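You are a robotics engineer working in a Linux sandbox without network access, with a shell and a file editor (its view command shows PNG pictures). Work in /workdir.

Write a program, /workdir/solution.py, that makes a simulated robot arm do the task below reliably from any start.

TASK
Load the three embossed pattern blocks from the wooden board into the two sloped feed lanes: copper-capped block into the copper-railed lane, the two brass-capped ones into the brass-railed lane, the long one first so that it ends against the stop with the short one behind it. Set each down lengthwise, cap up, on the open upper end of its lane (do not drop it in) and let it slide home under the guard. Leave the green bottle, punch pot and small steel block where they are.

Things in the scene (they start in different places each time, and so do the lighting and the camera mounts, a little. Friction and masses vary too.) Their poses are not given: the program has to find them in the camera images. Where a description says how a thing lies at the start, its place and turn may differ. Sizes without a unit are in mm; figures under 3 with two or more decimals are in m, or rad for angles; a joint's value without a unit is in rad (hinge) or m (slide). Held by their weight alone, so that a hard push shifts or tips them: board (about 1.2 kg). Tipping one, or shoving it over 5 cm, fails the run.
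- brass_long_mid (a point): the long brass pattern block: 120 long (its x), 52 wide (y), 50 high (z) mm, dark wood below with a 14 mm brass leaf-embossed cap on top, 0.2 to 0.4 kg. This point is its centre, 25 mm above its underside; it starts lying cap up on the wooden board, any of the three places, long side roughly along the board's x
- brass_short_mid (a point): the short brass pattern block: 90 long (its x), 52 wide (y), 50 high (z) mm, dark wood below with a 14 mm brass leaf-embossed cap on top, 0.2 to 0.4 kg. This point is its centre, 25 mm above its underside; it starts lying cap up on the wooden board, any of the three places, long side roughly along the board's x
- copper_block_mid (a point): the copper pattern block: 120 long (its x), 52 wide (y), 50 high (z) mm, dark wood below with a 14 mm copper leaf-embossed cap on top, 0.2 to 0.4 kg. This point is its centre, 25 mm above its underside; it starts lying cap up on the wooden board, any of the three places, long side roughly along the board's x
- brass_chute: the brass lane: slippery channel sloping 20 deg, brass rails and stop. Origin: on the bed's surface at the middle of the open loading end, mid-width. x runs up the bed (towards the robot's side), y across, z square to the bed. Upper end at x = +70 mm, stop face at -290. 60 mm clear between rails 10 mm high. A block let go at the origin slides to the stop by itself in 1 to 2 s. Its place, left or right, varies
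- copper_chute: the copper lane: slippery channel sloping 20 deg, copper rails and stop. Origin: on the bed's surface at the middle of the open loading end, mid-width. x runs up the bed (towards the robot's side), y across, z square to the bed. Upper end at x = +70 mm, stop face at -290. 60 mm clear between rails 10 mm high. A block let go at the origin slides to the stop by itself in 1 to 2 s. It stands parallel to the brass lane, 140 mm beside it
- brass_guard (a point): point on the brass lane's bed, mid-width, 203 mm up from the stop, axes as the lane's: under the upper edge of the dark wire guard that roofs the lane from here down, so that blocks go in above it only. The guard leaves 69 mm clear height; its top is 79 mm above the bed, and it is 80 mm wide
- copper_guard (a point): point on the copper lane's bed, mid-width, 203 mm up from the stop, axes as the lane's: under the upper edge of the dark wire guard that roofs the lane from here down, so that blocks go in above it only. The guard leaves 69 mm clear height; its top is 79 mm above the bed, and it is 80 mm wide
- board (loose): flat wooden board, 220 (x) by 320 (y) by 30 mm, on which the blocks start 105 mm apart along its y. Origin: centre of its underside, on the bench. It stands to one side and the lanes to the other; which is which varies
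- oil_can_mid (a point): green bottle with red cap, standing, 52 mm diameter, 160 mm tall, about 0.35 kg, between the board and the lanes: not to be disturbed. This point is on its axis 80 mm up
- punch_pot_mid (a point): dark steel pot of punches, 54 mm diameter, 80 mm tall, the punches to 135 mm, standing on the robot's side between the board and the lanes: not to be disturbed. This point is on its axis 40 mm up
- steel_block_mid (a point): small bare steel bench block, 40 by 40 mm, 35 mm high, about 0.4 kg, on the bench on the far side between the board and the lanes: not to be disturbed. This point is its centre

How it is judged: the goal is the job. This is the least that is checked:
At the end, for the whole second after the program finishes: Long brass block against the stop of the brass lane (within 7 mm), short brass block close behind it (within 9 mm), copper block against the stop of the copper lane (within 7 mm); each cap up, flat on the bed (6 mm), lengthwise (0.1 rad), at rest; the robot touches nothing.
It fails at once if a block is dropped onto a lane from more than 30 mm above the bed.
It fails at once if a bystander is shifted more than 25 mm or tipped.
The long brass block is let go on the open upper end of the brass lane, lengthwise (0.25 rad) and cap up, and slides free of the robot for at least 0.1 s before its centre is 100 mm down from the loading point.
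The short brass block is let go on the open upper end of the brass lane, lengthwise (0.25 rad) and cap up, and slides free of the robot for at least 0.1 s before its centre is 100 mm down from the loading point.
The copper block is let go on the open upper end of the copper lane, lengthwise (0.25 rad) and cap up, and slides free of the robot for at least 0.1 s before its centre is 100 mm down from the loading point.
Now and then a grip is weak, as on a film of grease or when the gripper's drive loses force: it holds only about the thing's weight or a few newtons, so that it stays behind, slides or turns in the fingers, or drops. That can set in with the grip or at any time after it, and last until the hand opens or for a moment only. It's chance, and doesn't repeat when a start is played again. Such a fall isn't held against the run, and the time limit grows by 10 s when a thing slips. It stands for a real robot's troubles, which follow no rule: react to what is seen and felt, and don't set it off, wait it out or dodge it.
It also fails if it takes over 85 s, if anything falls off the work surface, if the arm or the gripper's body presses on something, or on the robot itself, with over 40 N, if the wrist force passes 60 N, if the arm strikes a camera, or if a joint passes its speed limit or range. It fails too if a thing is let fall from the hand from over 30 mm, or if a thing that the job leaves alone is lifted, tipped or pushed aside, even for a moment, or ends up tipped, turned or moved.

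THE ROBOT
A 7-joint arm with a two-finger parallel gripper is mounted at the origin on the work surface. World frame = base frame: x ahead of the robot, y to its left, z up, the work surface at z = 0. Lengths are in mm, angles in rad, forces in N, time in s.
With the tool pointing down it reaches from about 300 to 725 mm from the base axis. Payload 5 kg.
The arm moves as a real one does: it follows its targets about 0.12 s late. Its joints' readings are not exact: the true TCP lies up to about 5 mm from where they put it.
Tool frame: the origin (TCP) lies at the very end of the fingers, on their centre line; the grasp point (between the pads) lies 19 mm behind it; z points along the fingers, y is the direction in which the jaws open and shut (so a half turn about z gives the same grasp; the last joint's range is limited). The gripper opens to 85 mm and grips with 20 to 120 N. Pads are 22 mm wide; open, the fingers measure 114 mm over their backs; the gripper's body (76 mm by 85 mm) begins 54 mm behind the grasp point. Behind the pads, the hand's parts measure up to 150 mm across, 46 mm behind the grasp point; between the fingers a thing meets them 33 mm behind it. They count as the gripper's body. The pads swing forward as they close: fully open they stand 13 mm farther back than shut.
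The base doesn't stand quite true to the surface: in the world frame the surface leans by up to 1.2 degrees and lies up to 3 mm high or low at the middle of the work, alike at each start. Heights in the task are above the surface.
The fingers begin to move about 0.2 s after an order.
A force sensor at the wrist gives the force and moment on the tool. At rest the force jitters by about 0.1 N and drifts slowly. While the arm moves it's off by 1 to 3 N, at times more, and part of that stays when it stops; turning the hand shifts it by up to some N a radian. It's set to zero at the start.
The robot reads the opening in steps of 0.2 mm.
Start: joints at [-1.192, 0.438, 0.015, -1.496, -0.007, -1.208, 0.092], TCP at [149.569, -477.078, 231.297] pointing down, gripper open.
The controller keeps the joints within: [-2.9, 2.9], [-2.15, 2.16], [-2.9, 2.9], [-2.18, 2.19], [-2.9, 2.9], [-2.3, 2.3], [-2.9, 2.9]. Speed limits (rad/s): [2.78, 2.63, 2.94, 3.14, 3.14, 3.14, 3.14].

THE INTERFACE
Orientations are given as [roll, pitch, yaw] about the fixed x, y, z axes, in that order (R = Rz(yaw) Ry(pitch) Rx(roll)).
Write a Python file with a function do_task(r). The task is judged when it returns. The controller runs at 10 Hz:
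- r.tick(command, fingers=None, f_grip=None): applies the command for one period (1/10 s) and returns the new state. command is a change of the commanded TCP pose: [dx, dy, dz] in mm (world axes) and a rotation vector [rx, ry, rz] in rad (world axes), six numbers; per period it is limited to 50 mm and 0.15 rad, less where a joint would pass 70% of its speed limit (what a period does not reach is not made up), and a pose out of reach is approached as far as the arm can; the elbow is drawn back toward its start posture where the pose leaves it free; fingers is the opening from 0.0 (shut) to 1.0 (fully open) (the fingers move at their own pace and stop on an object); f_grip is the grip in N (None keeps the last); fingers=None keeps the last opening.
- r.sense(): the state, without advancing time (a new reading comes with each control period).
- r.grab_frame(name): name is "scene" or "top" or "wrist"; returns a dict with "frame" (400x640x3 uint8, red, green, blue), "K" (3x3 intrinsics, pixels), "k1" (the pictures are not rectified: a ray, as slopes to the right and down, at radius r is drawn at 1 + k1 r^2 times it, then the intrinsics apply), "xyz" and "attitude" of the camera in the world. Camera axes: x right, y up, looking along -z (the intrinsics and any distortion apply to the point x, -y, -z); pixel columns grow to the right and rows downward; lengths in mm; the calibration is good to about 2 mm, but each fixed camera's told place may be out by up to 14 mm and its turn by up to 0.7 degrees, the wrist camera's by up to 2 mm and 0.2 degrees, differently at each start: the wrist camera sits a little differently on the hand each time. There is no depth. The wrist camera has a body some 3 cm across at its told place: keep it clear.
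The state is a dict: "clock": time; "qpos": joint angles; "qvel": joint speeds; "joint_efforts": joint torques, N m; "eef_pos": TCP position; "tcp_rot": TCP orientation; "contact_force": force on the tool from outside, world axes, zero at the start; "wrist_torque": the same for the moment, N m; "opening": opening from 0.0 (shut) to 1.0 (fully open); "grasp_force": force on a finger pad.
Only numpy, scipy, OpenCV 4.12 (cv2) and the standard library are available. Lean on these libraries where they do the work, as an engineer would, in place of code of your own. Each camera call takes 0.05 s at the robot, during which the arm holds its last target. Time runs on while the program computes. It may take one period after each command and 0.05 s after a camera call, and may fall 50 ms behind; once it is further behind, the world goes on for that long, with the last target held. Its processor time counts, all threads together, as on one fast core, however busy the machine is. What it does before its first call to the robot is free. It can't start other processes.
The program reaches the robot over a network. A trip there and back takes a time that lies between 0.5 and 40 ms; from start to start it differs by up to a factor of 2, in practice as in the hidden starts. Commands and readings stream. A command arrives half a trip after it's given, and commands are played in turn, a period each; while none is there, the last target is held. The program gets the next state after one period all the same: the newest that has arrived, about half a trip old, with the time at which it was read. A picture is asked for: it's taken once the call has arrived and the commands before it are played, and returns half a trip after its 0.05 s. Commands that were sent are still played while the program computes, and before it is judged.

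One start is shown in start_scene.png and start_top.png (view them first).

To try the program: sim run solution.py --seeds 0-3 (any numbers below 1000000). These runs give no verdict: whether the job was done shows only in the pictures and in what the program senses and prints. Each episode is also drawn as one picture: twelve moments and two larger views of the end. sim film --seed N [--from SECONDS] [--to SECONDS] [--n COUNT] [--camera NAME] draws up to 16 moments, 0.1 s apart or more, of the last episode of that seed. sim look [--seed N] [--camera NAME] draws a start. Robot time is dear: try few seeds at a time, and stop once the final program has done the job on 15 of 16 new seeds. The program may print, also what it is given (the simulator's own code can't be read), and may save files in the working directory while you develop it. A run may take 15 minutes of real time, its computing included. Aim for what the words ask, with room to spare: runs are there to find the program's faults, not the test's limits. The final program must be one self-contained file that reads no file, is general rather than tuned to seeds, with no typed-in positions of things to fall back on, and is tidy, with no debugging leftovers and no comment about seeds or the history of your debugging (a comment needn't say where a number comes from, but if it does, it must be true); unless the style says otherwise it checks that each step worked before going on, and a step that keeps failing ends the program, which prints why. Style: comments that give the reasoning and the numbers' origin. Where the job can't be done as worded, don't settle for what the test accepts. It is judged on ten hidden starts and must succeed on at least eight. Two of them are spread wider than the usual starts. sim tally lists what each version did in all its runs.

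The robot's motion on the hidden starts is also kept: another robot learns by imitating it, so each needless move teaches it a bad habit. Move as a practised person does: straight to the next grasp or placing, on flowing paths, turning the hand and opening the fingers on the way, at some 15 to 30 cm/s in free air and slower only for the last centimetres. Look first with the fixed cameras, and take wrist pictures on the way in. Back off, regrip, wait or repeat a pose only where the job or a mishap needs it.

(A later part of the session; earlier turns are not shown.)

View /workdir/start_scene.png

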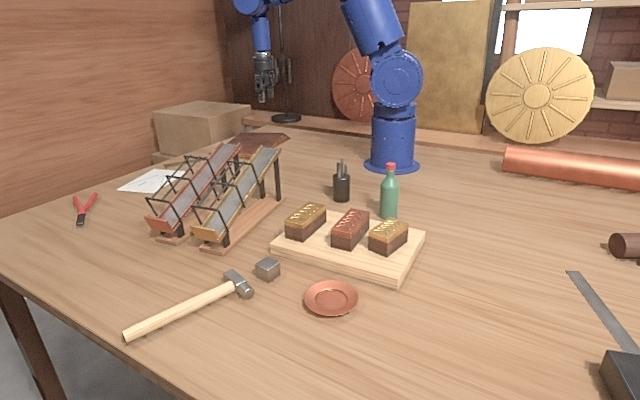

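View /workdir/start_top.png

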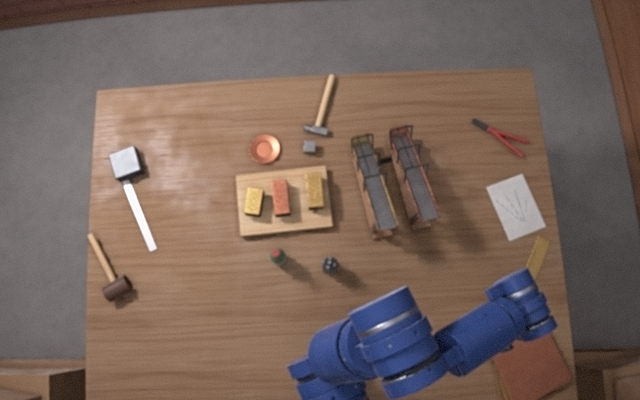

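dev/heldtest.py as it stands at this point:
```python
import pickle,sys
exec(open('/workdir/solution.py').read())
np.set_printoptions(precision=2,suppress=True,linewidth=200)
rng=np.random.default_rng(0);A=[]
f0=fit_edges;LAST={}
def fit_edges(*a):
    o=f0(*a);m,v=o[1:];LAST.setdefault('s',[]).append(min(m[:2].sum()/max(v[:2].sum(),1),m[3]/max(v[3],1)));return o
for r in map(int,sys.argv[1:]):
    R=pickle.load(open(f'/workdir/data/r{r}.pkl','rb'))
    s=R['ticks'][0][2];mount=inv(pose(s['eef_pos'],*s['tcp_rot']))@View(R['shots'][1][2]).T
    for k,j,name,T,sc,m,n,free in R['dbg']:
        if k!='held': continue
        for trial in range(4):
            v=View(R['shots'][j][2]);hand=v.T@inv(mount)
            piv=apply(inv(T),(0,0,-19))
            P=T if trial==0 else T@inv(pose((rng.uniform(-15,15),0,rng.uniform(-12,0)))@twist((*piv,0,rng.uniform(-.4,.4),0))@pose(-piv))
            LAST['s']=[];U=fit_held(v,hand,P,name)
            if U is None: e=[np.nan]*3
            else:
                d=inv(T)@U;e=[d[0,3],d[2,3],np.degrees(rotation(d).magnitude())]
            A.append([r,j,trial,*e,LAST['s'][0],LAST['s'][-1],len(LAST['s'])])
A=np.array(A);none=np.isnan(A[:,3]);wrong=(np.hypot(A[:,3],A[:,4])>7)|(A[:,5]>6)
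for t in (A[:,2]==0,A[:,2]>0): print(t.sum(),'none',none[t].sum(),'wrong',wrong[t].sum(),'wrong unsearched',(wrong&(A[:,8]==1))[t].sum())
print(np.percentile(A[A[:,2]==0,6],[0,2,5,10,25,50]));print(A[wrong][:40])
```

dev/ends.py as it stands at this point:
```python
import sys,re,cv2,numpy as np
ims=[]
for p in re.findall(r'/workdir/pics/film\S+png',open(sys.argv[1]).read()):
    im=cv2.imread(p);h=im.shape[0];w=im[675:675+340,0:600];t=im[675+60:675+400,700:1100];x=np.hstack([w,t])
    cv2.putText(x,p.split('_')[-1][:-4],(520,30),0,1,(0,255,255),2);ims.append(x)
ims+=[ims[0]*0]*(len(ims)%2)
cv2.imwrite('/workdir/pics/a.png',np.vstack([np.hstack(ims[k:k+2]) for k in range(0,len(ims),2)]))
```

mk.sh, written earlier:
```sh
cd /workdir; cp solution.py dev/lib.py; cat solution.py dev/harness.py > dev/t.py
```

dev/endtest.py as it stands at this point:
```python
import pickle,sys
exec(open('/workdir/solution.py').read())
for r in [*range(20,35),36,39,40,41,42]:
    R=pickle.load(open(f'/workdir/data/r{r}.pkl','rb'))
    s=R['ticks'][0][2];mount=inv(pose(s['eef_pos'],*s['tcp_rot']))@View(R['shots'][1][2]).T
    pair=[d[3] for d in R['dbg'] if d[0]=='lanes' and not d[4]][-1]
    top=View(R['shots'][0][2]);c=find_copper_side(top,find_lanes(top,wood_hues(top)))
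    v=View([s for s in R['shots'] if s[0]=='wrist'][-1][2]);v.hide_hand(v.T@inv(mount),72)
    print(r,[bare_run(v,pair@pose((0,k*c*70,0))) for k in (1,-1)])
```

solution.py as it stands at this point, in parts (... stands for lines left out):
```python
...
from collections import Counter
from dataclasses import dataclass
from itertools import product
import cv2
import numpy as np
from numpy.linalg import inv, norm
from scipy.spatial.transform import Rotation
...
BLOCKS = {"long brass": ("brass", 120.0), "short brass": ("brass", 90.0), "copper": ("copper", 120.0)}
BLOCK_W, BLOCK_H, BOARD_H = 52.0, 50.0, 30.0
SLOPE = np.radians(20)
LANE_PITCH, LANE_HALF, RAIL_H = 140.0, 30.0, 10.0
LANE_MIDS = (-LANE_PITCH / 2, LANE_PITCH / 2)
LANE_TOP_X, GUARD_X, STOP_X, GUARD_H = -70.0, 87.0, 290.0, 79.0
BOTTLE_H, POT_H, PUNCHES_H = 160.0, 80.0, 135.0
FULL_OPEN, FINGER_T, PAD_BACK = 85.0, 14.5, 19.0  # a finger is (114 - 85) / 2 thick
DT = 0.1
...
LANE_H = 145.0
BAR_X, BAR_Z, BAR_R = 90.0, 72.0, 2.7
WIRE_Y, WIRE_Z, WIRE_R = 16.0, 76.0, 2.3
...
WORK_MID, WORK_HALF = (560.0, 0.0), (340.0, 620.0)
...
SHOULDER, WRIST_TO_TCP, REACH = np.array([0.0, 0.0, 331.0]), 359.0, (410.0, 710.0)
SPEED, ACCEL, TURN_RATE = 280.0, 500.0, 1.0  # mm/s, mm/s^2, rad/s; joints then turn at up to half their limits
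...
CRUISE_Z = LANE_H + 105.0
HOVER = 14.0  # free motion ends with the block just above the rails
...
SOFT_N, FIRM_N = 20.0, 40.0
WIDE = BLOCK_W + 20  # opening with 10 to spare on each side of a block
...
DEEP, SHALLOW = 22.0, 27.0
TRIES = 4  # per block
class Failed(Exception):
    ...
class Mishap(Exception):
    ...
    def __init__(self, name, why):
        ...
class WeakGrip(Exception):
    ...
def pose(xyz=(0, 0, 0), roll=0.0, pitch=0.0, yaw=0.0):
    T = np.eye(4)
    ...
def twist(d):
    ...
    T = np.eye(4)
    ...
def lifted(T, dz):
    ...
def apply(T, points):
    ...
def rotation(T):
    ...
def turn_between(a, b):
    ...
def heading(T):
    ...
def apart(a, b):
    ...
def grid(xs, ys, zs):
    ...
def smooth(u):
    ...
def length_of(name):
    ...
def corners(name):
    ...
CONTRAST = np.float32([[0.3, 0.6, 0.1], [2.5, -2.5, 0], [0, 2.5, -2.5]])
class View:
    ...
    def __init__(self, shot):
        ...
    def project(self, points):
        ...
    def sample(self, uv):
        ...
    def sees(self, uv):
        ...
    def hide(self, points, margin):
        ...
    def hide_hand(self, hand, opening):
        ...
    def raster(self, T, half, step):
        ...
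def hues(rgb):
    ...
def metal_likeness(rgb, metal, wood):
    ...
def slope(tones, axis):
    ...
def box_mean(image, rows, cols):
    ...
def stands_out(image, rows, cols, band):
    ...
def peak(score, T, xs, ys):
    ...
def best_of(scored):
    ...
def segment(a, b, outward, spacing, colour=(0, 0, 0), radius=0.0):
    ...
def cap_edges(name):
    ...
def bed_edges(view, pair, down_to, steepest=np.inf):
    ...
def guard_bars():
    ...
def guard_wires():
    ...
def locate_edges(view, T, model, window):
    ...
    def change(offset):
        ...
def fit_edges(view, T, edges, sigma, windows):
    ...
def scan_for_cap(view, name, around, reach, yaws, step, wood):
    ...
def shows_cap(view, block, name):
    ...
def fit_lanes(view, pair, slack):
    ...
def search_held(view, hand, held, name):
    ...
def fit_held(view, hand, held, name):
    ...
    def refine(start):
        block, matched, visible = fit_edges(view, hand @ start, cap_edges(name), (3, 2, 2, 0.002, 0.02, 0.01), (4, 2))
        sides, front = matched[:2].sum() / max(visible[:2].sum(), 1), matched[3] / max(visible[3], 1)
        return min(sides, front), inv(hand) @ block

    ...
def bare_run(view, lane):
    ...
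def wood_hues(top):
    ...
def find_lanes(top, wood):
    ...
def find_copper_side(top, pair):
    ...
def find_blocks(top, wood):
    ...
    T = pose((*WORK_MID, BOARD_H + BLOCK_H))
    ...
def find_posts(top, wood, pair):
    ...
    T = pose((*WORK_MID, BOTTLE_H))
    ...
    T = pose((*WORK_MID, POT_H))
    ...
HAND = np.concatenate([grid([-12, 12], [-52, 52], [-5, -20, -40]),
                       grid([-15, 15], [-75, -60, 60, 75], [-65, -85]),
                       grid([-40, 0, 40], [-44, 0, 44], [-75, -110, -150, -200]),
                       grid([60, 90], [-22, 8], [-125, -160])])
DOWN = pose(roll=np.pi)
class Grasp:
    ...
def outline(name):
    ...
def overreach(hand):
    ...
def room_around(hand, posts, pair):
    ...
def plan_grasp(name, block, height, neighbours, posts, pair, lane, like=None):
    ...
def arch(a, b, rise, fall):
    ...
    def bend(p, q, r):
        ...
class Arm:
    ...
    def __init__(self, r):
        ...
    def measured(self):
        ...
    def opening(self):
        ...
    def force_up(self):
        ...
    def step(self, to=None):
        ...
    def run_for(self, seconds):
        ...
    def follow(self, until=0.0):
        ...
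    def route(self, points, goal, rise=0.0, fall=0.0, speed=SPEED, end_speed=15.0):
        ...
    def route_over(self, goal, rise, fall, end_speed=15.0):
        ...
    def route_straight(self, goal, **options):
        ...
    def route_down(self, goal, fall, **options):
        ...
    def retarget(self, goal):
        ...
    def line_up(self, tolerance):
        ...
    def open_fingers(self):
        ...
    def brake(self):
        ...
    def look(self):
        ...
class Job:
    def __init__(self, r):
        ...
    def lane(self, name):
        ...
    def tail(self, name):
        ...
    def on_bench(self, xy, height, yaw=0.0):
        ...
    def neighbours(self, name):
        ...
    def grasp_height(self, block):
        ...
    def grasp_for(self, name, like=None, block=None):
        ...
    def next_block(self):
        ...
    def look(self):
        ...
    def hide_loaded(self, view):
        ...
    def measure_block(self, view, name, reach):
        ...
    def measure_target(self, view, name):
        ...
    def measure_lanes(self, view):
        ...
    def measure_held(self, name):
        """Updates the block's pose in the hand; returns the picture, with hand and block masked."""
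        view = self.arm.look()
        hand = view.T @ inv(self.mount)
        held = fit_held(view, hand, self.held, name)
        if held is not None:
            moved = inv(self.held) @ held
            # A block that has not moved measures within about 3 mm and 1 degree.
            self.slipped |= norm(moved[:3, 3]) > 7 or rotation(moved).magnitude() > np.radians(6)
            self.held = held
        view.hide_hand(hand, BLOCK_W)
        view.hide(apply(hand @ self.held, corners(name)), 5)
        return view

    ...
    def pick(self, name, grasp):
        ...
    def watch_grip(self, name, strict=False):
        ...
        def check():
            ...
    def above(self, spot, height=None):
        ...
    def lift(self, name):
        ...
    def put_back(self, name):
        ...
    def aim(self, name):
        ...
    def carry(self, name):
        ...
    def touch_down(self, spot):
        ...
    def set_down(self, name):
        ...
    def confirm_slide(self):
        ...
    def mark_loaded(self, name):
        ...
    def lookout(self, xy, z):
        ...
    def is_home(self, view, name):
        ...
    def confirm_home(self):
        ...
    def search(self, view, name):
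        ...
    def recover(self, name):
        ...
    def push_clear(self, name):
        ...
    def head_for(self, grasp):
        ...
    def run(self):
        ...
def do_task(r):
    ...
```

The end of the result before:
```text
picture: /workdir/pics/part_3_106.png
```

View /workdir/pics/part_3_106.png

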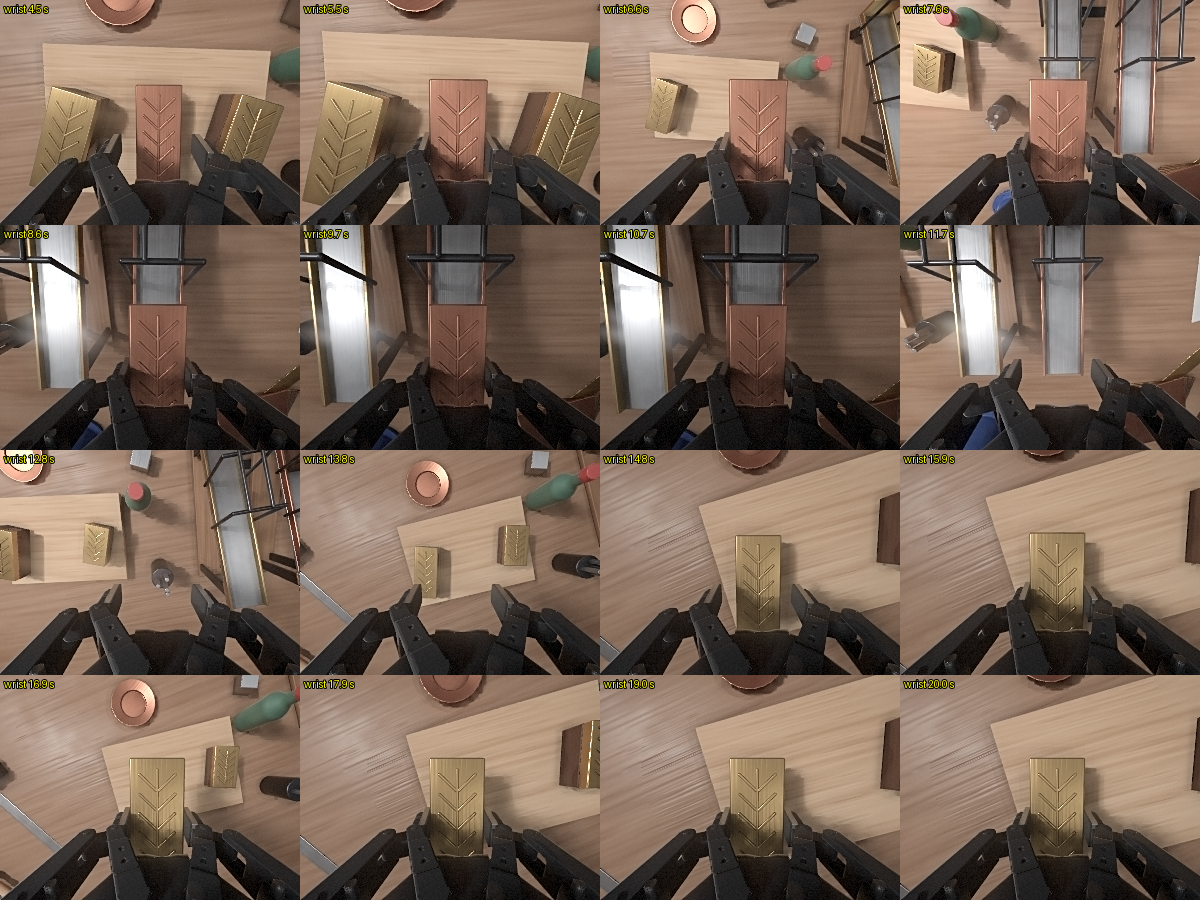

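```bash
cd /workdir && sh dev/mk.sh && sim run dev/t.py --seeds 106 | grep -v 'lanes.*BAD'
```

```text
seed 106: ran (35.31 s, 0.12 s of it while the program computed)
  peaks (forces smoothed over 0.04 s; joint_speed as a share of its limit): {'wrist_N': 10.11, 'joint_speed': 0.31}
  printed:
      block 3.5 copper [575.2 236.8  26.3] [-0.   0.  -6.3] 
      block 3.6 long brass [579.6 345.5  31.8] [ -0.    0.  -23.1] 
      block 3.6 short brass [565.5 130.8  27.9] [  0.   -0.  -21.6] 
      block 4.1 copper [575.  234.5  31.1] [-0.   0.  -5.6] 
      picked 5.2 copper cost 0.2 open 72 shift 0 tilt 10 froom 30 hroom 133
      held 6.2 [ 1.5  0.1 -2.5] [ 0.   0.2 -0.3]
      held 7.7 [ 0.4 -0.5 -1.4] [ 0.  -0.3 -0.2]
      lanes 7.7 [ 479.8 -225.   140.6] [ 0.9 19.2 -0. ]
      held 8.6 [ 0.2  0.1 -0.3] [-0.  -0.2  0.1]
      lanes 8.6 [ 478.5 -226.3  140.9] [ 1.1 19.3 -0.1]
      touch 10.7 -3.6
      run 12.1 178.0 False
      block 13.8 long brass [579.8 345.5  30.8] [  1.1  -0.4 -23.3] 
      block 13.9 short brass [565.9 130.8  25.9] [  1.1  -0.4 -21.9] 
      block 14.4 long brass [580.3 344.   32.6] [  1.1  -0.4 -23.6] 
      picked 15.5 long brass cost 0.8 open 72 shift 0 tilt 10 froom 160 hroom 244
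      held 16.4 [-0.3  0.2 -3.1] [-0.   0.2 -0.5]
      held 18.8 [ 0.1 -0.3 -1.4] [0.  0.  0.4]
      lanes 18.8 [ 479.5 -225.3  140.9] [ 1.2 19.2  0. ]
      touch 20.7 -3.7
      run 22.1 172.0 True
      block 22.6 short brass [564.8 132.2  28.2] [  1.1  -0.4 -22.2] 
      block 23.2 short brass [563.7 131.6  27.5] [  1.1  -0.4 -22.1] 
      picked 24.3 short brass cost 0.8 open 72 shift 0 tilt 10 froom 160 hroom 62
    short brass block: slipped out of the fingers
      block 26.0 short brass [559.9 132.6  27.3] [  1.1  -0.4 -22.5] 
      block 26.1 short brass [560.  132.4  27.5] [  1.1  -0.4 -22.7] 
      block 26.4 short brass [560.  132.4  27.1] [  1.1  -0.4 -22.7] 
      picked 27.6 short brass cost 0.8 open 72 shift 0 tilt 10 froom 160 hroom 62
      held 28.6 [ 0.2 -0.3 -1.6] [0.  0.3 0. ]
      held 30.1 [ 1.7 -0.1  0.6] [-0.  -0.4  0. ]
      lanes 30.1 [ 479.6 -225.3  140.9] [ 1.2 19.2 -0. ]
      touch 32.2 -4.3
      run 33.6 86.0 True
      run 33.8 86.0 True
      run 33.8 86.0 True
      run 33.8 172.0 True
      run 33.9 86.0 True
      run 33.9 86.0 True
      run 33.9 172.0 True
    All three blocks are loaded.
    REC 43
seed 106 drawn, picture: /workdir/pics/film_97_106.png
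1 run
```

```bash
cd /workdir && cat > dev/heldtest2.py <<'E'
import pickle,sys
base=open('/workdir/solution.py').read()
np_=__import__('numpy');np_.set_printoptions(precision=2,suppress=True,linewidth=200)
D=[]
exec(base)
for r in [*range(24,35),36,39,40,41,42,43]:
    R=pickle.load(open(f'/workdir/data/r{r}.pkl','rb'))
    s=R['ticks'][0][2];mount=inv(pose(s['eef_pos'],*s['tcp_rot']))@View(R['shots'][1][2]).T
    D+=[(R['shots'][j][2],mount,T,name) for k,j,name,T,sc,m,n,free in R['dbg'] if k=='held' and not sc]
for new in ("(3, 2, 2, 0.002, 0.02, 0.01), (4, 2)","(3, 2, 3, 0.002, 0.02, 0.01), (8, 4, 2)","(4, 2, 4, 0.002, 0.02, 0.01), (8, 4, 2)"):
    exec(base.replace("(3, 2, 2, 0.002, 0.02, 0.01), (4, 2)",new));rng=np.random.default_rng(0);A=[]
    for f,mount,T,name in D:
        for dz in (0,-7,7):
            v=View(f);U=fit_held(v,v.T@inv(mount),T@pose((rng.uniform(-3,3),0,dz)),name)
            d=None if U is None else inv(T)@U
            A.append([dz]+([np.nan]*4 if d is None else [*d[:3,3],np.degrees(rotation(d).magnitude())]))
    A=np.array(A);print(new)
    for dz in (0,-7,7):
        a=A[A[:,0]==dz];print(' ',dz,len(a),'none',np.isnan(a[:,1]).sum(),'rot>6',(a[:,4]>6).sum(),'p95',np.nanpercentile(abs(a[:,1:]),95,axis=0),'max',np.nanmax(abs(a[:,1:]),0))
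E
python3 dev/heldtest2.py
```

```text
(3, 2, 2, 0.002, 0.02, 0.01), (4, 2)
  0 124 none 0 rot>6 1 p95 [3.37 0.24 2.1  4.06] max [6.94 0.59 3.16 7.64]
  -7 124 none 2 rot>6 4 p95 [4.45 0.97 6.05 3.93] max [15.99  1.43  9.05 19.8 ]
  7 124 none 1 rot>6 1 p95 [3.18 0.97 6.58 3.81] max [6.76 1.25 6.93 7.47]
(3, 2, 3, 0.002, 0.02, 0.01), (8, 4, 2)
  0 124 none 0 rot>6 0 p95 [1.38 0.45 2.21 0.71] max [1.82 0.78 3.33 0.79]
  -7 124 none 0 rot>6 0 p95 [1.6  0.71 3.48 0.93] max [5.32 0.97 5.62 1.39]
  7 124 none 1 rot>6 0 p95 [1.77 0.58 3.3  0.73] max [3.3  1.63 6.14 3.93]
(4, 2, 4, 0.002, 0.02, 0.01), (8, 4, 2)
  0 124 none 0 rot>6 0 p95 [1.44 0.56 2.22 0.75] max [1.92 0.81 3.19 1.22]
  -7 124 none 0 rot>6 0 p95 [1.5  0.64 3.16 0.86] max [5.36 1.01 5.55 1.3 ]
  7 124 none 0 rot>6 0 p95 [1.89 0.53 2.7  0.61] max [6.02 0.8  4.33 4.11]
```

```bash
cd /workdir && python3 - <<'E'
s=open('solution.py').read()
def rep(a,b):
    global s
    assert s.count(a)==1,a
    s=s.replace(a,b)
rep("        block, matched, visible = fit_edges(view, hand @ start, cap_edges(name), (3, 2, 2, 0.002, 0.02, 0.01), (4, 2))",
"        sigma = (4, 2, 4, 0.002, 0.02, 0.01)  # the jaws fix its roll and yaw\n        block, matched, visible = fit_edges(view, hand @ start, cap_edges(name), sigma, (8, 4, 2))")
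rep('''            # A block that has not moved measures within about 3 mm and 1 degree.
            self.slipped |= norm(moved[:3, 3]) > 7 or''','''            # A block that has not moved measures within about 5 mm, mostly in height, and 1 degree.
            self.slipped |= norm(moved[:3, 3]) > 10 or''')
open('solution.py','w').write(s)
E
python3 dev/heldtest.py $(seq 20 29) | head -3; awk 'length>120{print FNR": "length}' solution.py; sim run solution.py --seeds 200-207 > dev/f1.txt; grep -vE 'drawn|printed' dev/f1.txt; python3 dev/ends.py dev/f1.txt
```

View /workdir/pics/a.png

```text
77 none 0 wrong 0 wrong unsearched 0
231 none 8 wrong 54 wrong unsearched 34
[0.56 0.57 0.59 0.64 0.69 0.81]
seed 200: ran (28.62 s, 0.13 s of it while the program computed)
  peaks (forces smoothed over 0.04 s; joint_speed as a share of its limit): {'wrist_N': 12.92, 'joint_speed': 0.32}
    All three blocks are loaded.
seed 201: ran (27.88 s, 0.33 s of it while the program computed)
  peaks (forces smoothed over 0.04 s; joint_speed as a share of its limit): {'wrist_N': 25.17, 'joint_speed': 0.35}
    All three blocks are loaded.
seed 202: ran (30.74 s, 0.14 s of it while the program computed)
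  peaks (forces smoothed over 0.04 s; joint_speed as a share of its limit): {'wrist_N': 22.62, 'joint_speed': 0.34}
    All three blocks are loaded.
seed 203: ran (28.82 s, 0.22 s of it while the program computed)
  peaks (forces smoothed over 0.04 s; joint_speed as a share of its limit): {'wrist_N': 22.64, 'joint_speed': 0.31}
    All three blocks are loaded.
seed 204: ran (30.41 s, 0.09 s of it while the program computed)
  peaks (forces smoothed over 0.04 s; joint_speed as a share of its limit): {'wrist_N': 25.19, 'joint_speed': 0.32}
    All three blocks are loaded.
seed 205: ran (29.43 s, 0.12 s of it while the program computed)
  peaks (forces smoothed over 0.04 s; joint_speed as a share of its limit): {'wrist_N': 26.34, 'joint_speed': 0.36}
    All three blocks are loaded.
seed 206: ran (32.38 s, 0.12 s of it while the program computed)
  peaks (forces smoothed over 0.04 s; joint_speed as a share of its limit): {'wrist_N': 21.09, 'joint_speed': 0.44}
    long brass block: slipped out of the fingers
    All three blocks are loaded.
seed 207: ran (29.95 s, 0.21 s of it while the program computed)
  peaks (forces smoothed over 0.04 s; joint_speed as a share of its limit): {'wrist_N': 17.52, 'joint_speed': 0.3}
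    All three blocks are loaded.
8 run
```

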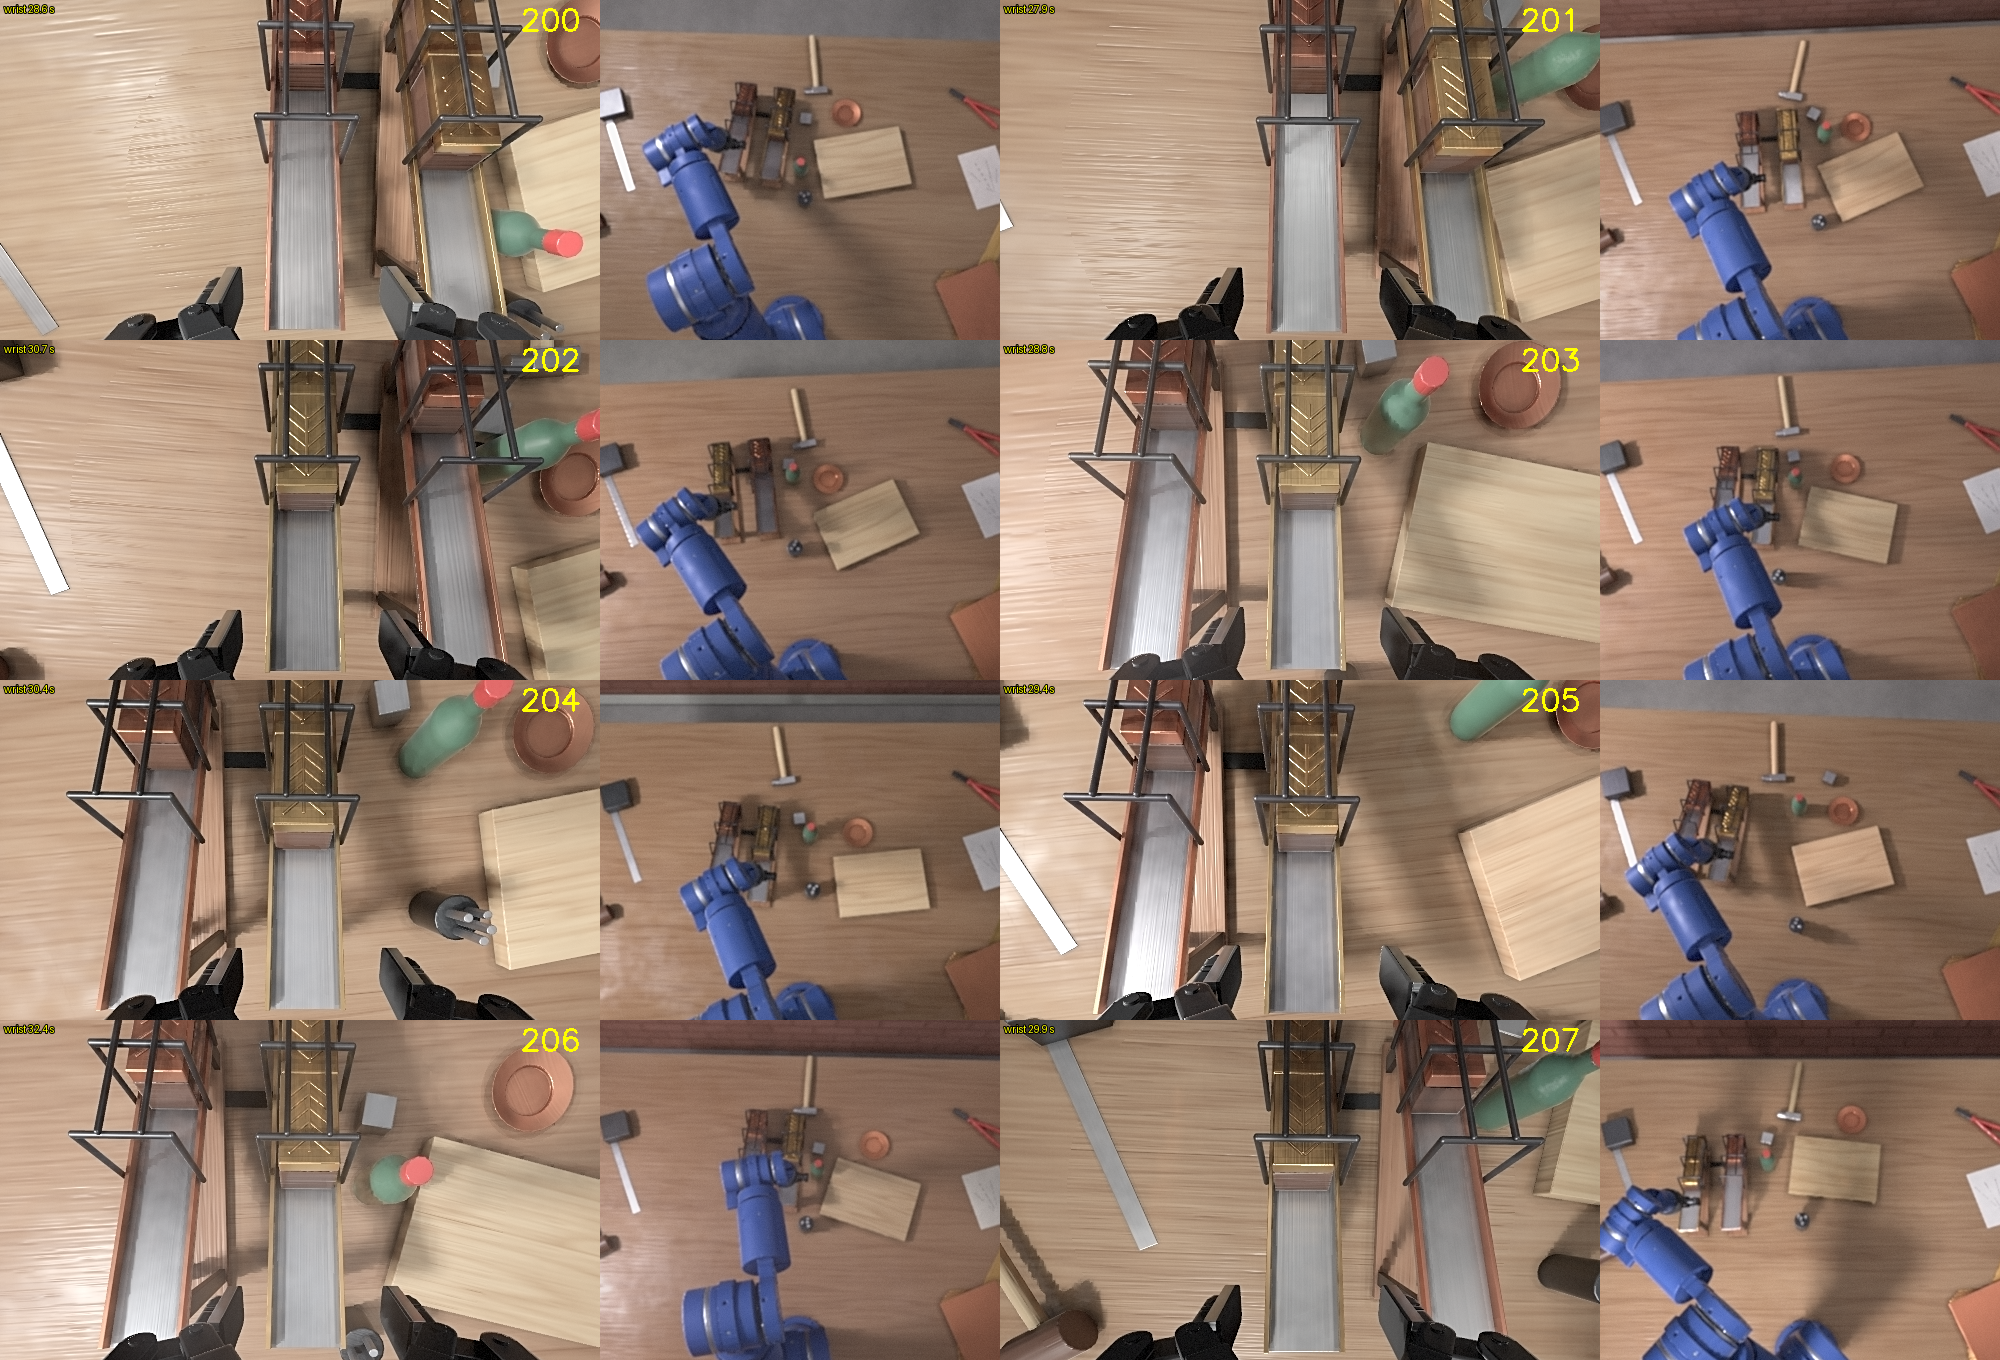

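```bash
cd /workdir && sim run solution.py --seeds 208-215 > dev/f2.txt; grep -vE 'drawn|printed' dev/f2.txt; python3 dev/ends.py dev/f2.txt; sim tally
```

View /workdir/pics/a.png

```text
seed 208: ran (41.13 s, 0.13 s of it while the program computed)
  peaks (forces smoothed over 0.04 s; joint_speed as a share of its limit): {'wrist_N': 22.89, 'joint_speed': 0.3}
    long brass block: slipped out of the fingers
    long brass block: slipped out of the fingers
    All three blocks are loaded.
seed 209: ran (39.26 s, 0.15 s of it while the program computed)
  peaks (forces smoothed over 0.04 s; joint_speed as a share of its limit): {'wrist_N': 21.28, 'joint_speed': 0.35}
    copper block: slipped out of the fingers
    copper block: slipped out of the fingers
    All three blocks are loaded.
seed 210: ran (33.55 s, 0.16 s of it while the program computed)
  peaks (forces smoothed over 0.04 s; joint_speed as a share of its limit): {'wrist_N': 22.5, 'joint_speed': 0.26}
    All three blocks are loaded.
seed 211: ran (31.92 s, 0.15 s of it while the program computed)
  peaks (forces smoothed over 0.04 s; joint_speed as a share of its limit): {'wrist_N': 18.32, 'joint_speed': 0.24}
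    All three blocks are loaded.
seed 212: ran (37.4 s, 0.15 s of it while the program computed)
  peaks (forces smoothed over 0.04 s; joint_speed as a share of its limit): {'wrist_N': 11.39, 'joint_speed': 0.25}
    short brass block: slipped out of the fingers
    All three blocks are loaded.
seed 213: ran (35.58 s, 0.11 s of it while the program computed)
  peaks (forces smoothed over 0.04 s; joint_speed as a share of its limit): {'wrist_N': 14.77, 'joint_speed': 0.3}
    long brass block: slipped out of the fingers
    All three blocks are loaded.
seed 214: ran (33.93 s, 0.2 s of it while the program computed)
  peaks (forces smoothed over 0.04 s; joint_speed as a share of its limit): {'wrist_N': 27.14, 'joint_speed': 0.33}
    short brass block: slipped out of the fingers
    All three blocks are loaded.
seed 215: ran (30.12 s, 0.14 s of it while the program computed)
  peaks (forces smoothed over 0.04 s; joint_speed as a share of its limit): {'wrist_N': 24.74, 'joint_speed': 0.35}
    All three blocks are loaded.
8 run
versions 1-8: 66 runs
version 9, dev/t.py: 6 runs, on seeds 11,15,25-28; peak wrist force 36 N, highest fall 6 mm, largest shift of a thing to be left alone 0 mm
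version 10, dev/ti.py: 4 runs, on seeds 30-33; peak wrist force 25 N, highest fall 120 mm, largest shift of a thing to be left alone 0 mm
version 11, dev/ti.py: 1 runs, on seeds 34; peak wrist force 26 N, highest fall 6 mm, largest shift of a thing to be left alone 0 mm
version 12, dev/ti.py: 4 runs, on seeds 5,7,17,22; peak wrist force 71 N, highest fall 133 mm, largest shift of a thing to be left alone 0 mm
version 13, dev/ti.py: 3 runs, on seeds 17,22,26; peak wrist force 20 N, highest fall 137 mm, largest shift of a thing to be left alone 0 mm
version 14, dev/ti.py: 1 runs, on seeds 17; peak wrist force 32 N, highest fall 120 mm, largest shift of a thing to be left alone 0 mm
version 15, dev/tp.py: 1 runs, on seeds 26; peak wrist force 78 N, highest fall 0 mm, largest shift of a thing to be left alone 0 mm
version 16, dev/tp.py: 1 runs, on seeds 26; peak wrist force 20 N, highest fall 5 mm, largest shift of a thing to be left alone 0 mm
version 17, dev/tp.py: 1 runs, on seeds 26; peak wrist force 16 N, highest fall 5 mm, largest shift of a thing to be left alone 0 mm
version 18, solution.py: 8 runs, on seeds 100-107; peak wrist force 36 N, highest fall 5 mm, largest shift of a thing to be left alone 0 mm
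version 19, dev/t.py: 1 runs, on seeds 106; peak wrist force 10 N, highest fall 5 mm, largest shift of a thing to be left alone 0 mm
version 20, solution.py as it stands: 16 runs, on seeds 200-215; peak wrist force 27 N, highest fall 6 mm, largest shift of a thing to be left alone 0 mm
```

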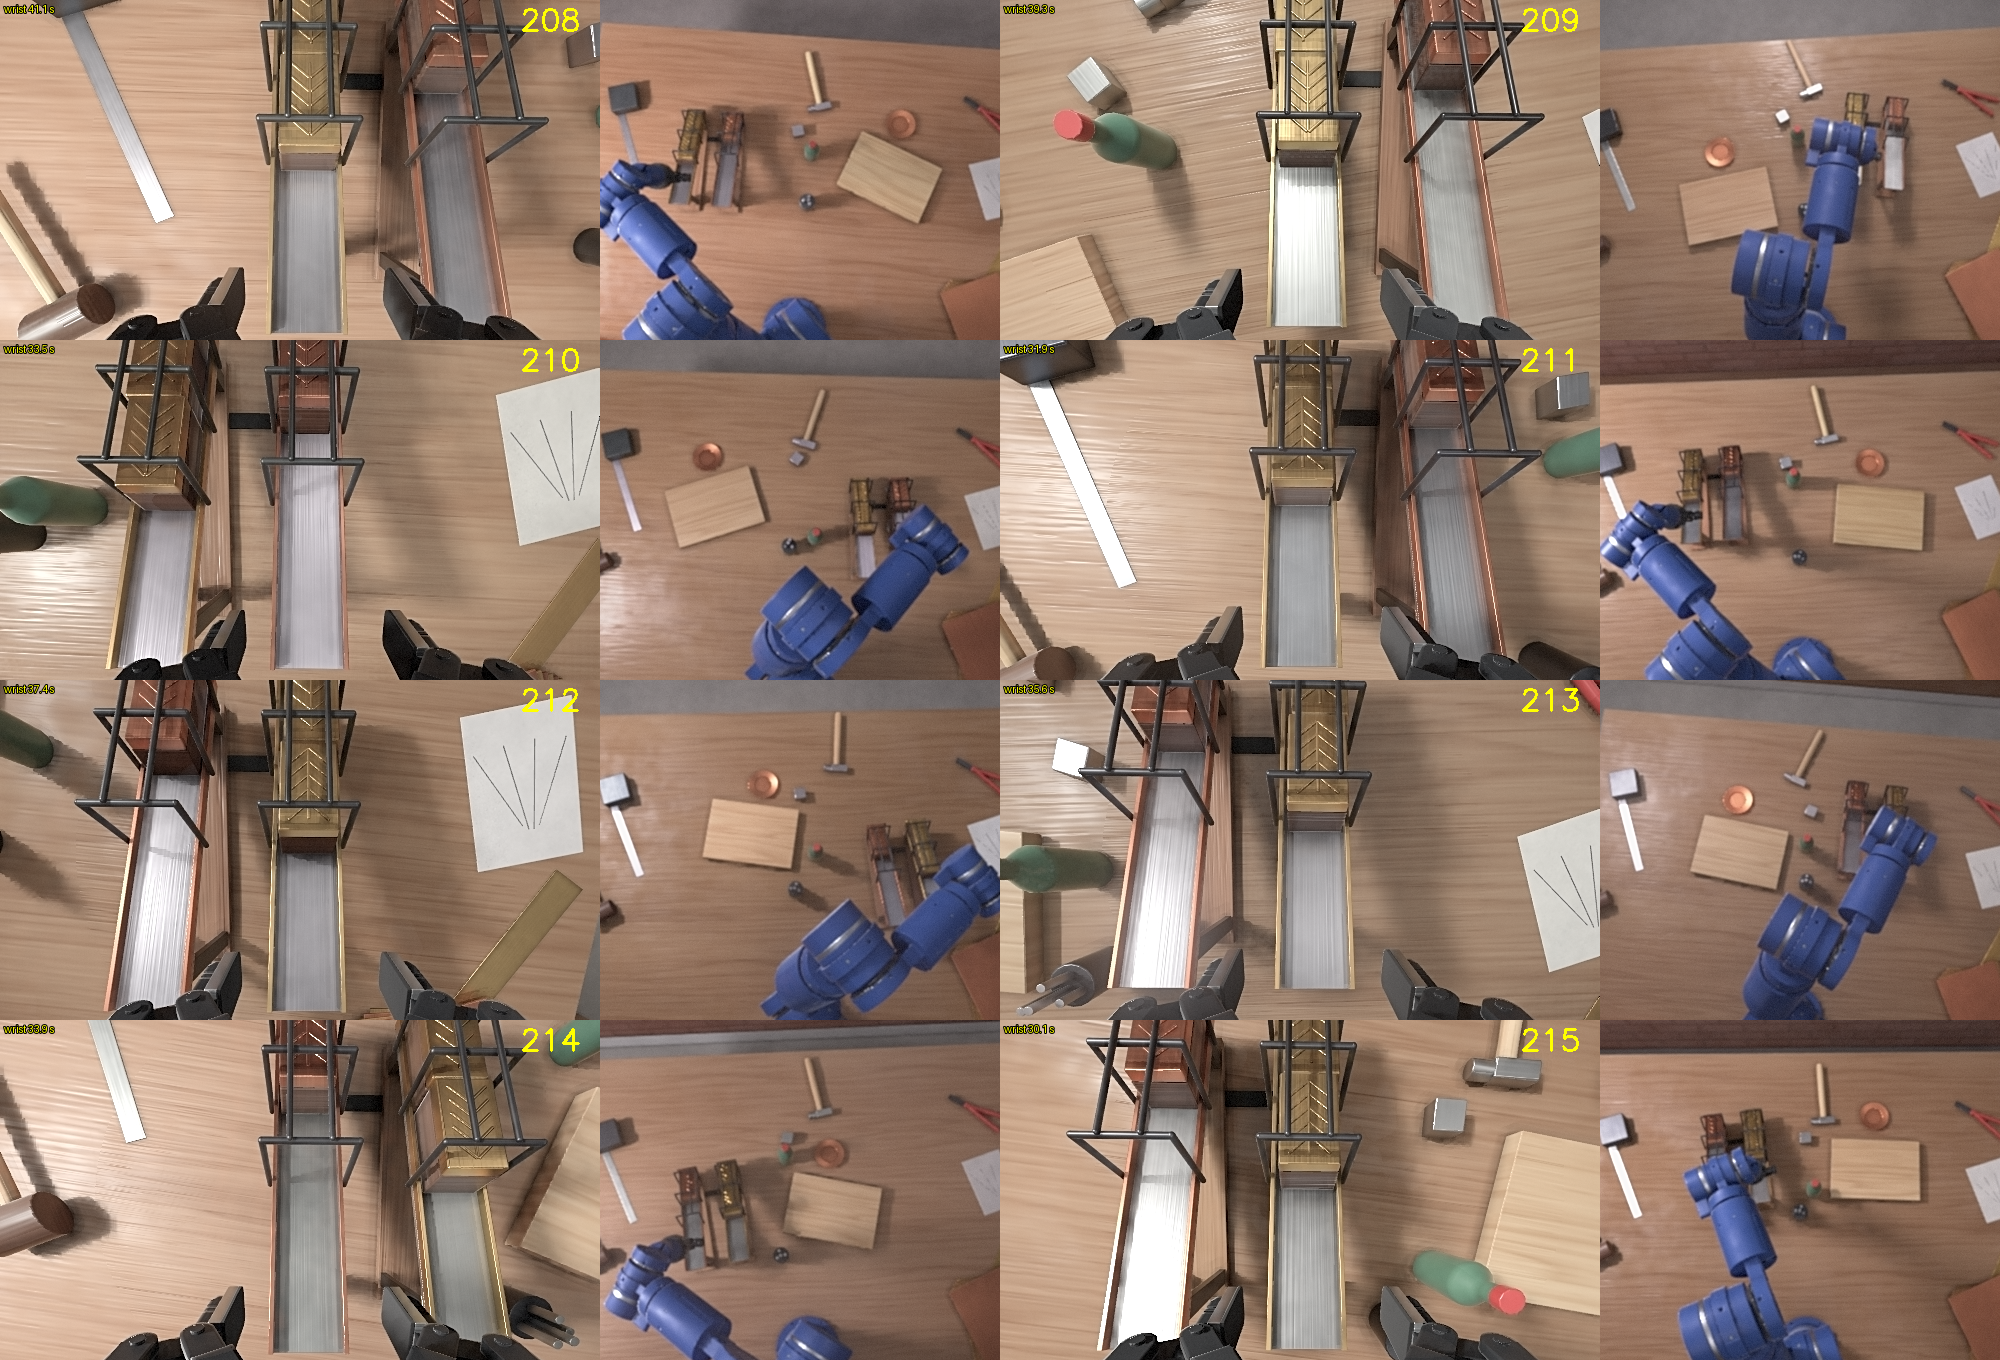

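```bash
cd /workdir && md5sum solution.py && sim film --seed 208 --from 3 --to 22 --n 16 --camera wrist && sh dev/mk.sh && sim run dev/t.py --seeds 208,209,213 > dev/o1.txt; grep -vE '^ +(block|run).*[^D]$|lanes|drawn' dev/o1.txt; ls -t pics/part_*208.png
```

```text
f371ec2a02e36c9a28c1004db1f42d7c  solution.py
picture: /workdir/pics/part_4_208.png
seed 208: ran (34.4 s, 0.15 s of it while the program computed)
  peaks (forces smoothed over 0.04 s; joint_speed as a share of its limit): {'wrist_N': 23.17, 'joint_speed': 0.3}
  printed:
      picked 4.1 copper cost 0.0 open 72 shift 0 tilt 10 froom 30 hroom 98
      held 5.1 [ 2.7 -1.  -2.2] [-0.   0.6 -0.3]
      held 6.6 [-1.1  0.5  2.2] [-0.  -0.5  0.3]
      held 7.4 [ 1.4 -0.2 -0.3] [ 0.  -0.4  0.1]
      touch 9.2 -2.9
      picked 13.9 long brass cost 0.3 open 72 shift 0 tilt 10 froom 160 hroom 202
      held 14.9 [ 0.8 -1.3 -1.5] [ 0.  -0.3 -0.6]
      held 18.1 [-0.2  0.3  0.7] [-0.   0.  -0.4]
      touch 19.8 -2.2
      picked 25.2 short brass cost 0.4 open 72 shift 0 tilt 10 froom 160 hroom 285
      held 26.1 [ 0.4 -0.6  2.5] [ 0.  -0.2 -0.1]
      held 29.6 [ 0.3 -0.3  1.5] [ 0.  -0.6 -0.1]
      touch 31.3 -1.5
    All three blocks are loaded.
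    REC 45
seed 209: ran (32.73 s, 0.15 s of it while the program computed)
  peaks (forces smoothed over 0.04 s; joint_speed as a share of its limit): {'wrist_N': 19.71, 'joint_speed': 0.35}
  printed:
      block 3.5 copper [477.9 348.2  30. ] [ -0.    0.  -14.3] BAD
      picked 5.1 long brass cost 0.5 open 72 shift 0 tilt 10 froom 23 hroom 174
      held 6.1 [-0.2  0.4 -0.2] [-0.  -0.2  0.2]
      held 7.4 [-0.4 -0.3 -3. ] [ 0.   0.7 -0.3]
      held 8.2 [ 0.6  0.  -0.2] [0.  0.4 0.1]
      touch 10.2 -2.9
      picked 14.8 copper cost 0.7 open 72 shift 0 tilt 15 froom 143 hroom 266
      held 15.7 [ 0.1 -0.  -3.4] [-0.  -0.1 -0.2]
      held 18.7 [ 0.6  0.3 -1.8] [0.  0.7 0.2]
      touch 20.8 -5.2
      picked 25.0 short brass cost 1.0 open 72 shift 0 tilt 10 froom 160 hroom 59
      held 26.0 [ 2.  -0.1  1. ] [ 0.  -0.2 -0.5]
      held 27.7 [ 0.6  0.2 -1.7] [-0.   0.4 -0.1]
      touch 29.6 -3.6
    All three blocks are loaded.
    REC 44
seed 213: ran (32.48 s, 0.17 s of it while the program computed)
  peaks (forces smoothed over 0.04 s; joint_speed as a share of its limit): {'wrist_N': 13.72, 'joint_speed': 0.3}
  printed:
      picked 5.7 copper cost 0.4 open 72 shift 0 tilt 10 froom 28 hroom 256
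      held 6.6 [ 2.2 -0.4 -4.1] [ 0.   0.2 -0. ]
      held 8.1 [-0.7  0.1  0.6] [ 0.  -0.6  0.1]
      held 9.0 [ 1.2 -0.  -0. ] [ 0.  -0.2  0.1]
      touch 11.0 -3.7
      picked 15.0 long brass cost 1.0 open 72 shift -6 tilt 15 froom 56 hroom 164
      held 16.0 [ 0.3 -0.7 -3.7] [-0.   0.4 -0.2]
      held 18.5 [0.5 0.6 0.1] [-0.   0.9  0.2]
      touch 20.3 -0.6
      picked 24.4 short brass cost 1.1 open 72 shift 0 tilt 20 froom 160 hroom 42
      held 25.4 [ 2.3 -0.4  2. ] [0.  0.1 0.1]
      held 27.5 [0.8 0.2 1.1] [-0.   0.2  0.1]
      touch 29.3 -2.9
    All three blocks are loaded.
    REC 46
3 run
pics/part_4_208.png
```

View /workdir/pics/part_4_208.png

```bash
cd /workdir && sim tally | tail -4; grep -nE 'seed|debug|TODO|open\(|import ' solution.py; sed -n 1,62p solution.py
```

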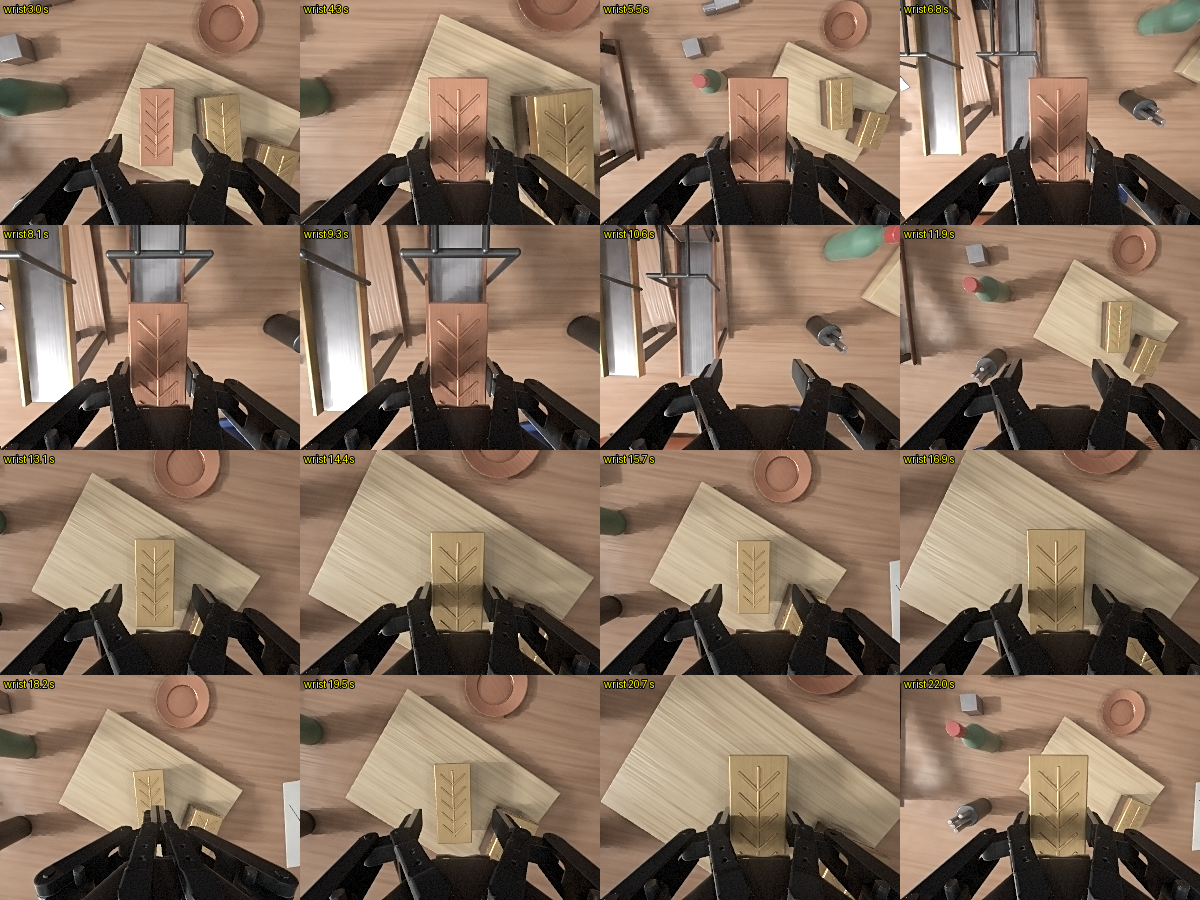

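```text
version 18, solution.py: 8 runs, on seeds 100-107; peak wrist force 36 N, highest fall 5 mm, largest shift of a thing to be left alone 0 mm
version 19, dev/t.py: 1 runs, on seeds 106; peak wrist force 10 N, highest fall 5 mm, largest shift of a thing to be left alone 0 mm
version 20, solution.py as it stands: 16 runs, on seeds 200-215; peak wrist force 27 N, highest fall 6 mm, largest shift of a thing to be left alone 0 mm
version 21, dev/t.py: 3 runs, on seeds 208-209,213; peak wrist force 23 N, highest fall 6 mm, largest shift of a thing to be left alone 0 mm
14:from collections import Counter
15:from dataclasses import dataclass
16:from itertools import product
18:import cv2
19:import numpy as np
20:from numpy.linalg import inv, norm
21:from scipy.spatial.transform import Rotation
"""Loads the three pattern blocks from the board into their sloped feed lanes.

The top camera gives the layout to about 3 cm. Wrist pictures taken on the way in refine each block
and the lanes by fitting their known edges. The held block and its lane are measured with the same
camera, so most of the camera's and the joints' errors cancel in the 4 mm of play on either side of
the block; the last millimetres of height are found by touch.

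Poses are 4x4 matrices; lengths are in mm. The frames are:
  block  middle of the underside, x lengthwise, z towards the cap
  lane   the task's loading point, but with x running DOWN the bed
  pair   a lane frame midway between the two lanes
  hand   the tool frame; the wrist camera sits on its +x side
"""
from collections import Counter
from dataclasses import dataclass
from itertools import product

import cv2
import numpy as np
from numpy.linalg import inv, norm
from scipy.spatial.transform import Rotation

cv2.setNumThreads(1)  # all threads' time is charged, so more of them gain nothing

# Sizes given in the task.
BLOCKS = {"long brass": ("brass", 120.0), "short brass": ("brass", 90.0), "copper": ("copper", 120.0)}
BLOCK_W, BLOCK_H, BOARD_H = 52.0, 50.0, 30.0
SLOPE = np.radians(20)
LANE_PITCH, LANE_HALF, RAIL_H = 140.0, 30.0, 10.0
LANE_MIDS = (-LANE_PITCH / 2, LANE_PITCH / 2)
LANE_TOP_X, GUARD_X, STOP_X, GUARD_H = -70.0, 87.0, 290.0, 79.0
BOTTLE_H, POT_H, PUNCHES_H = 160.0, 80.0, 135.0
FULL_OPEN, FINGER_T, PAD_BACK = 85.0, 14.5, 19.0  # a finger is (114 - 85) / 2 thick
DT = 0.1

# Sizes measured in wrist pictures: the loading point's height over the bench, and the axes and radii
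# of the guard's first cross bar and of its two long wires.
LANE_H = 145.0
BAR_X, BAR_Z, BAR_R = 90.0, 72.0, 2.7
WIRE_Y, WIRE_Z, WIRE_R = 16.0, 76.0, 2.3

# The part of the bench that is searched: all that the arm can reach in front of it, and a little more.
WORK_MID, WORK_HALF = (560.0, 0.0), (340.0, 620.0)

# Fitted to joint readings: the shoulder's place and the distance from the wrist joint to the TCP.
# Shoulder to wrist spans 360 (elbow at its limit) to 761 (arm straight); REACH keeps 50 off both ends.
SHOULDER, WRIST_TO_TCP, REACH = np.array([0.0, 0.0, 331.0]), 359.0, (410.0, 710.0)

SPEED, ACCEL, TURN_RATE = 280.0, 500.0, 1.0  # mm/s, mm/s^2, rad/s; joints then turn at up to half their limits
# The guard's top is 45 above the loading point and a tilted block's low corner 41 below the TCP.
# That leaves about 20 to spare over the guards, and 50 over the bottle.
CRUISE_Z = LANE_H + 105.0
HOVER = 14.0  # free motion ends with the block just above the rails
# The pads swing forward as they close and press the block onto the board, so they close with the least
# force. It is doubled as the block comes up.
SOFT_N, FIRM_N = 20.0, 40.0
WIDE = BLOCK_W + 20  # opening with 10 to spare on each side of a block
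# TCP height over the block's underside. DEEP clears the rails by 12; SHALLOW is for a block lying on the
# bench, where the open fingers (which stand 9 farther back) may have to clear the board's edge.
DEEP, SHALLOW = 22.0, 27.0
TRIES = 4  # per block
```

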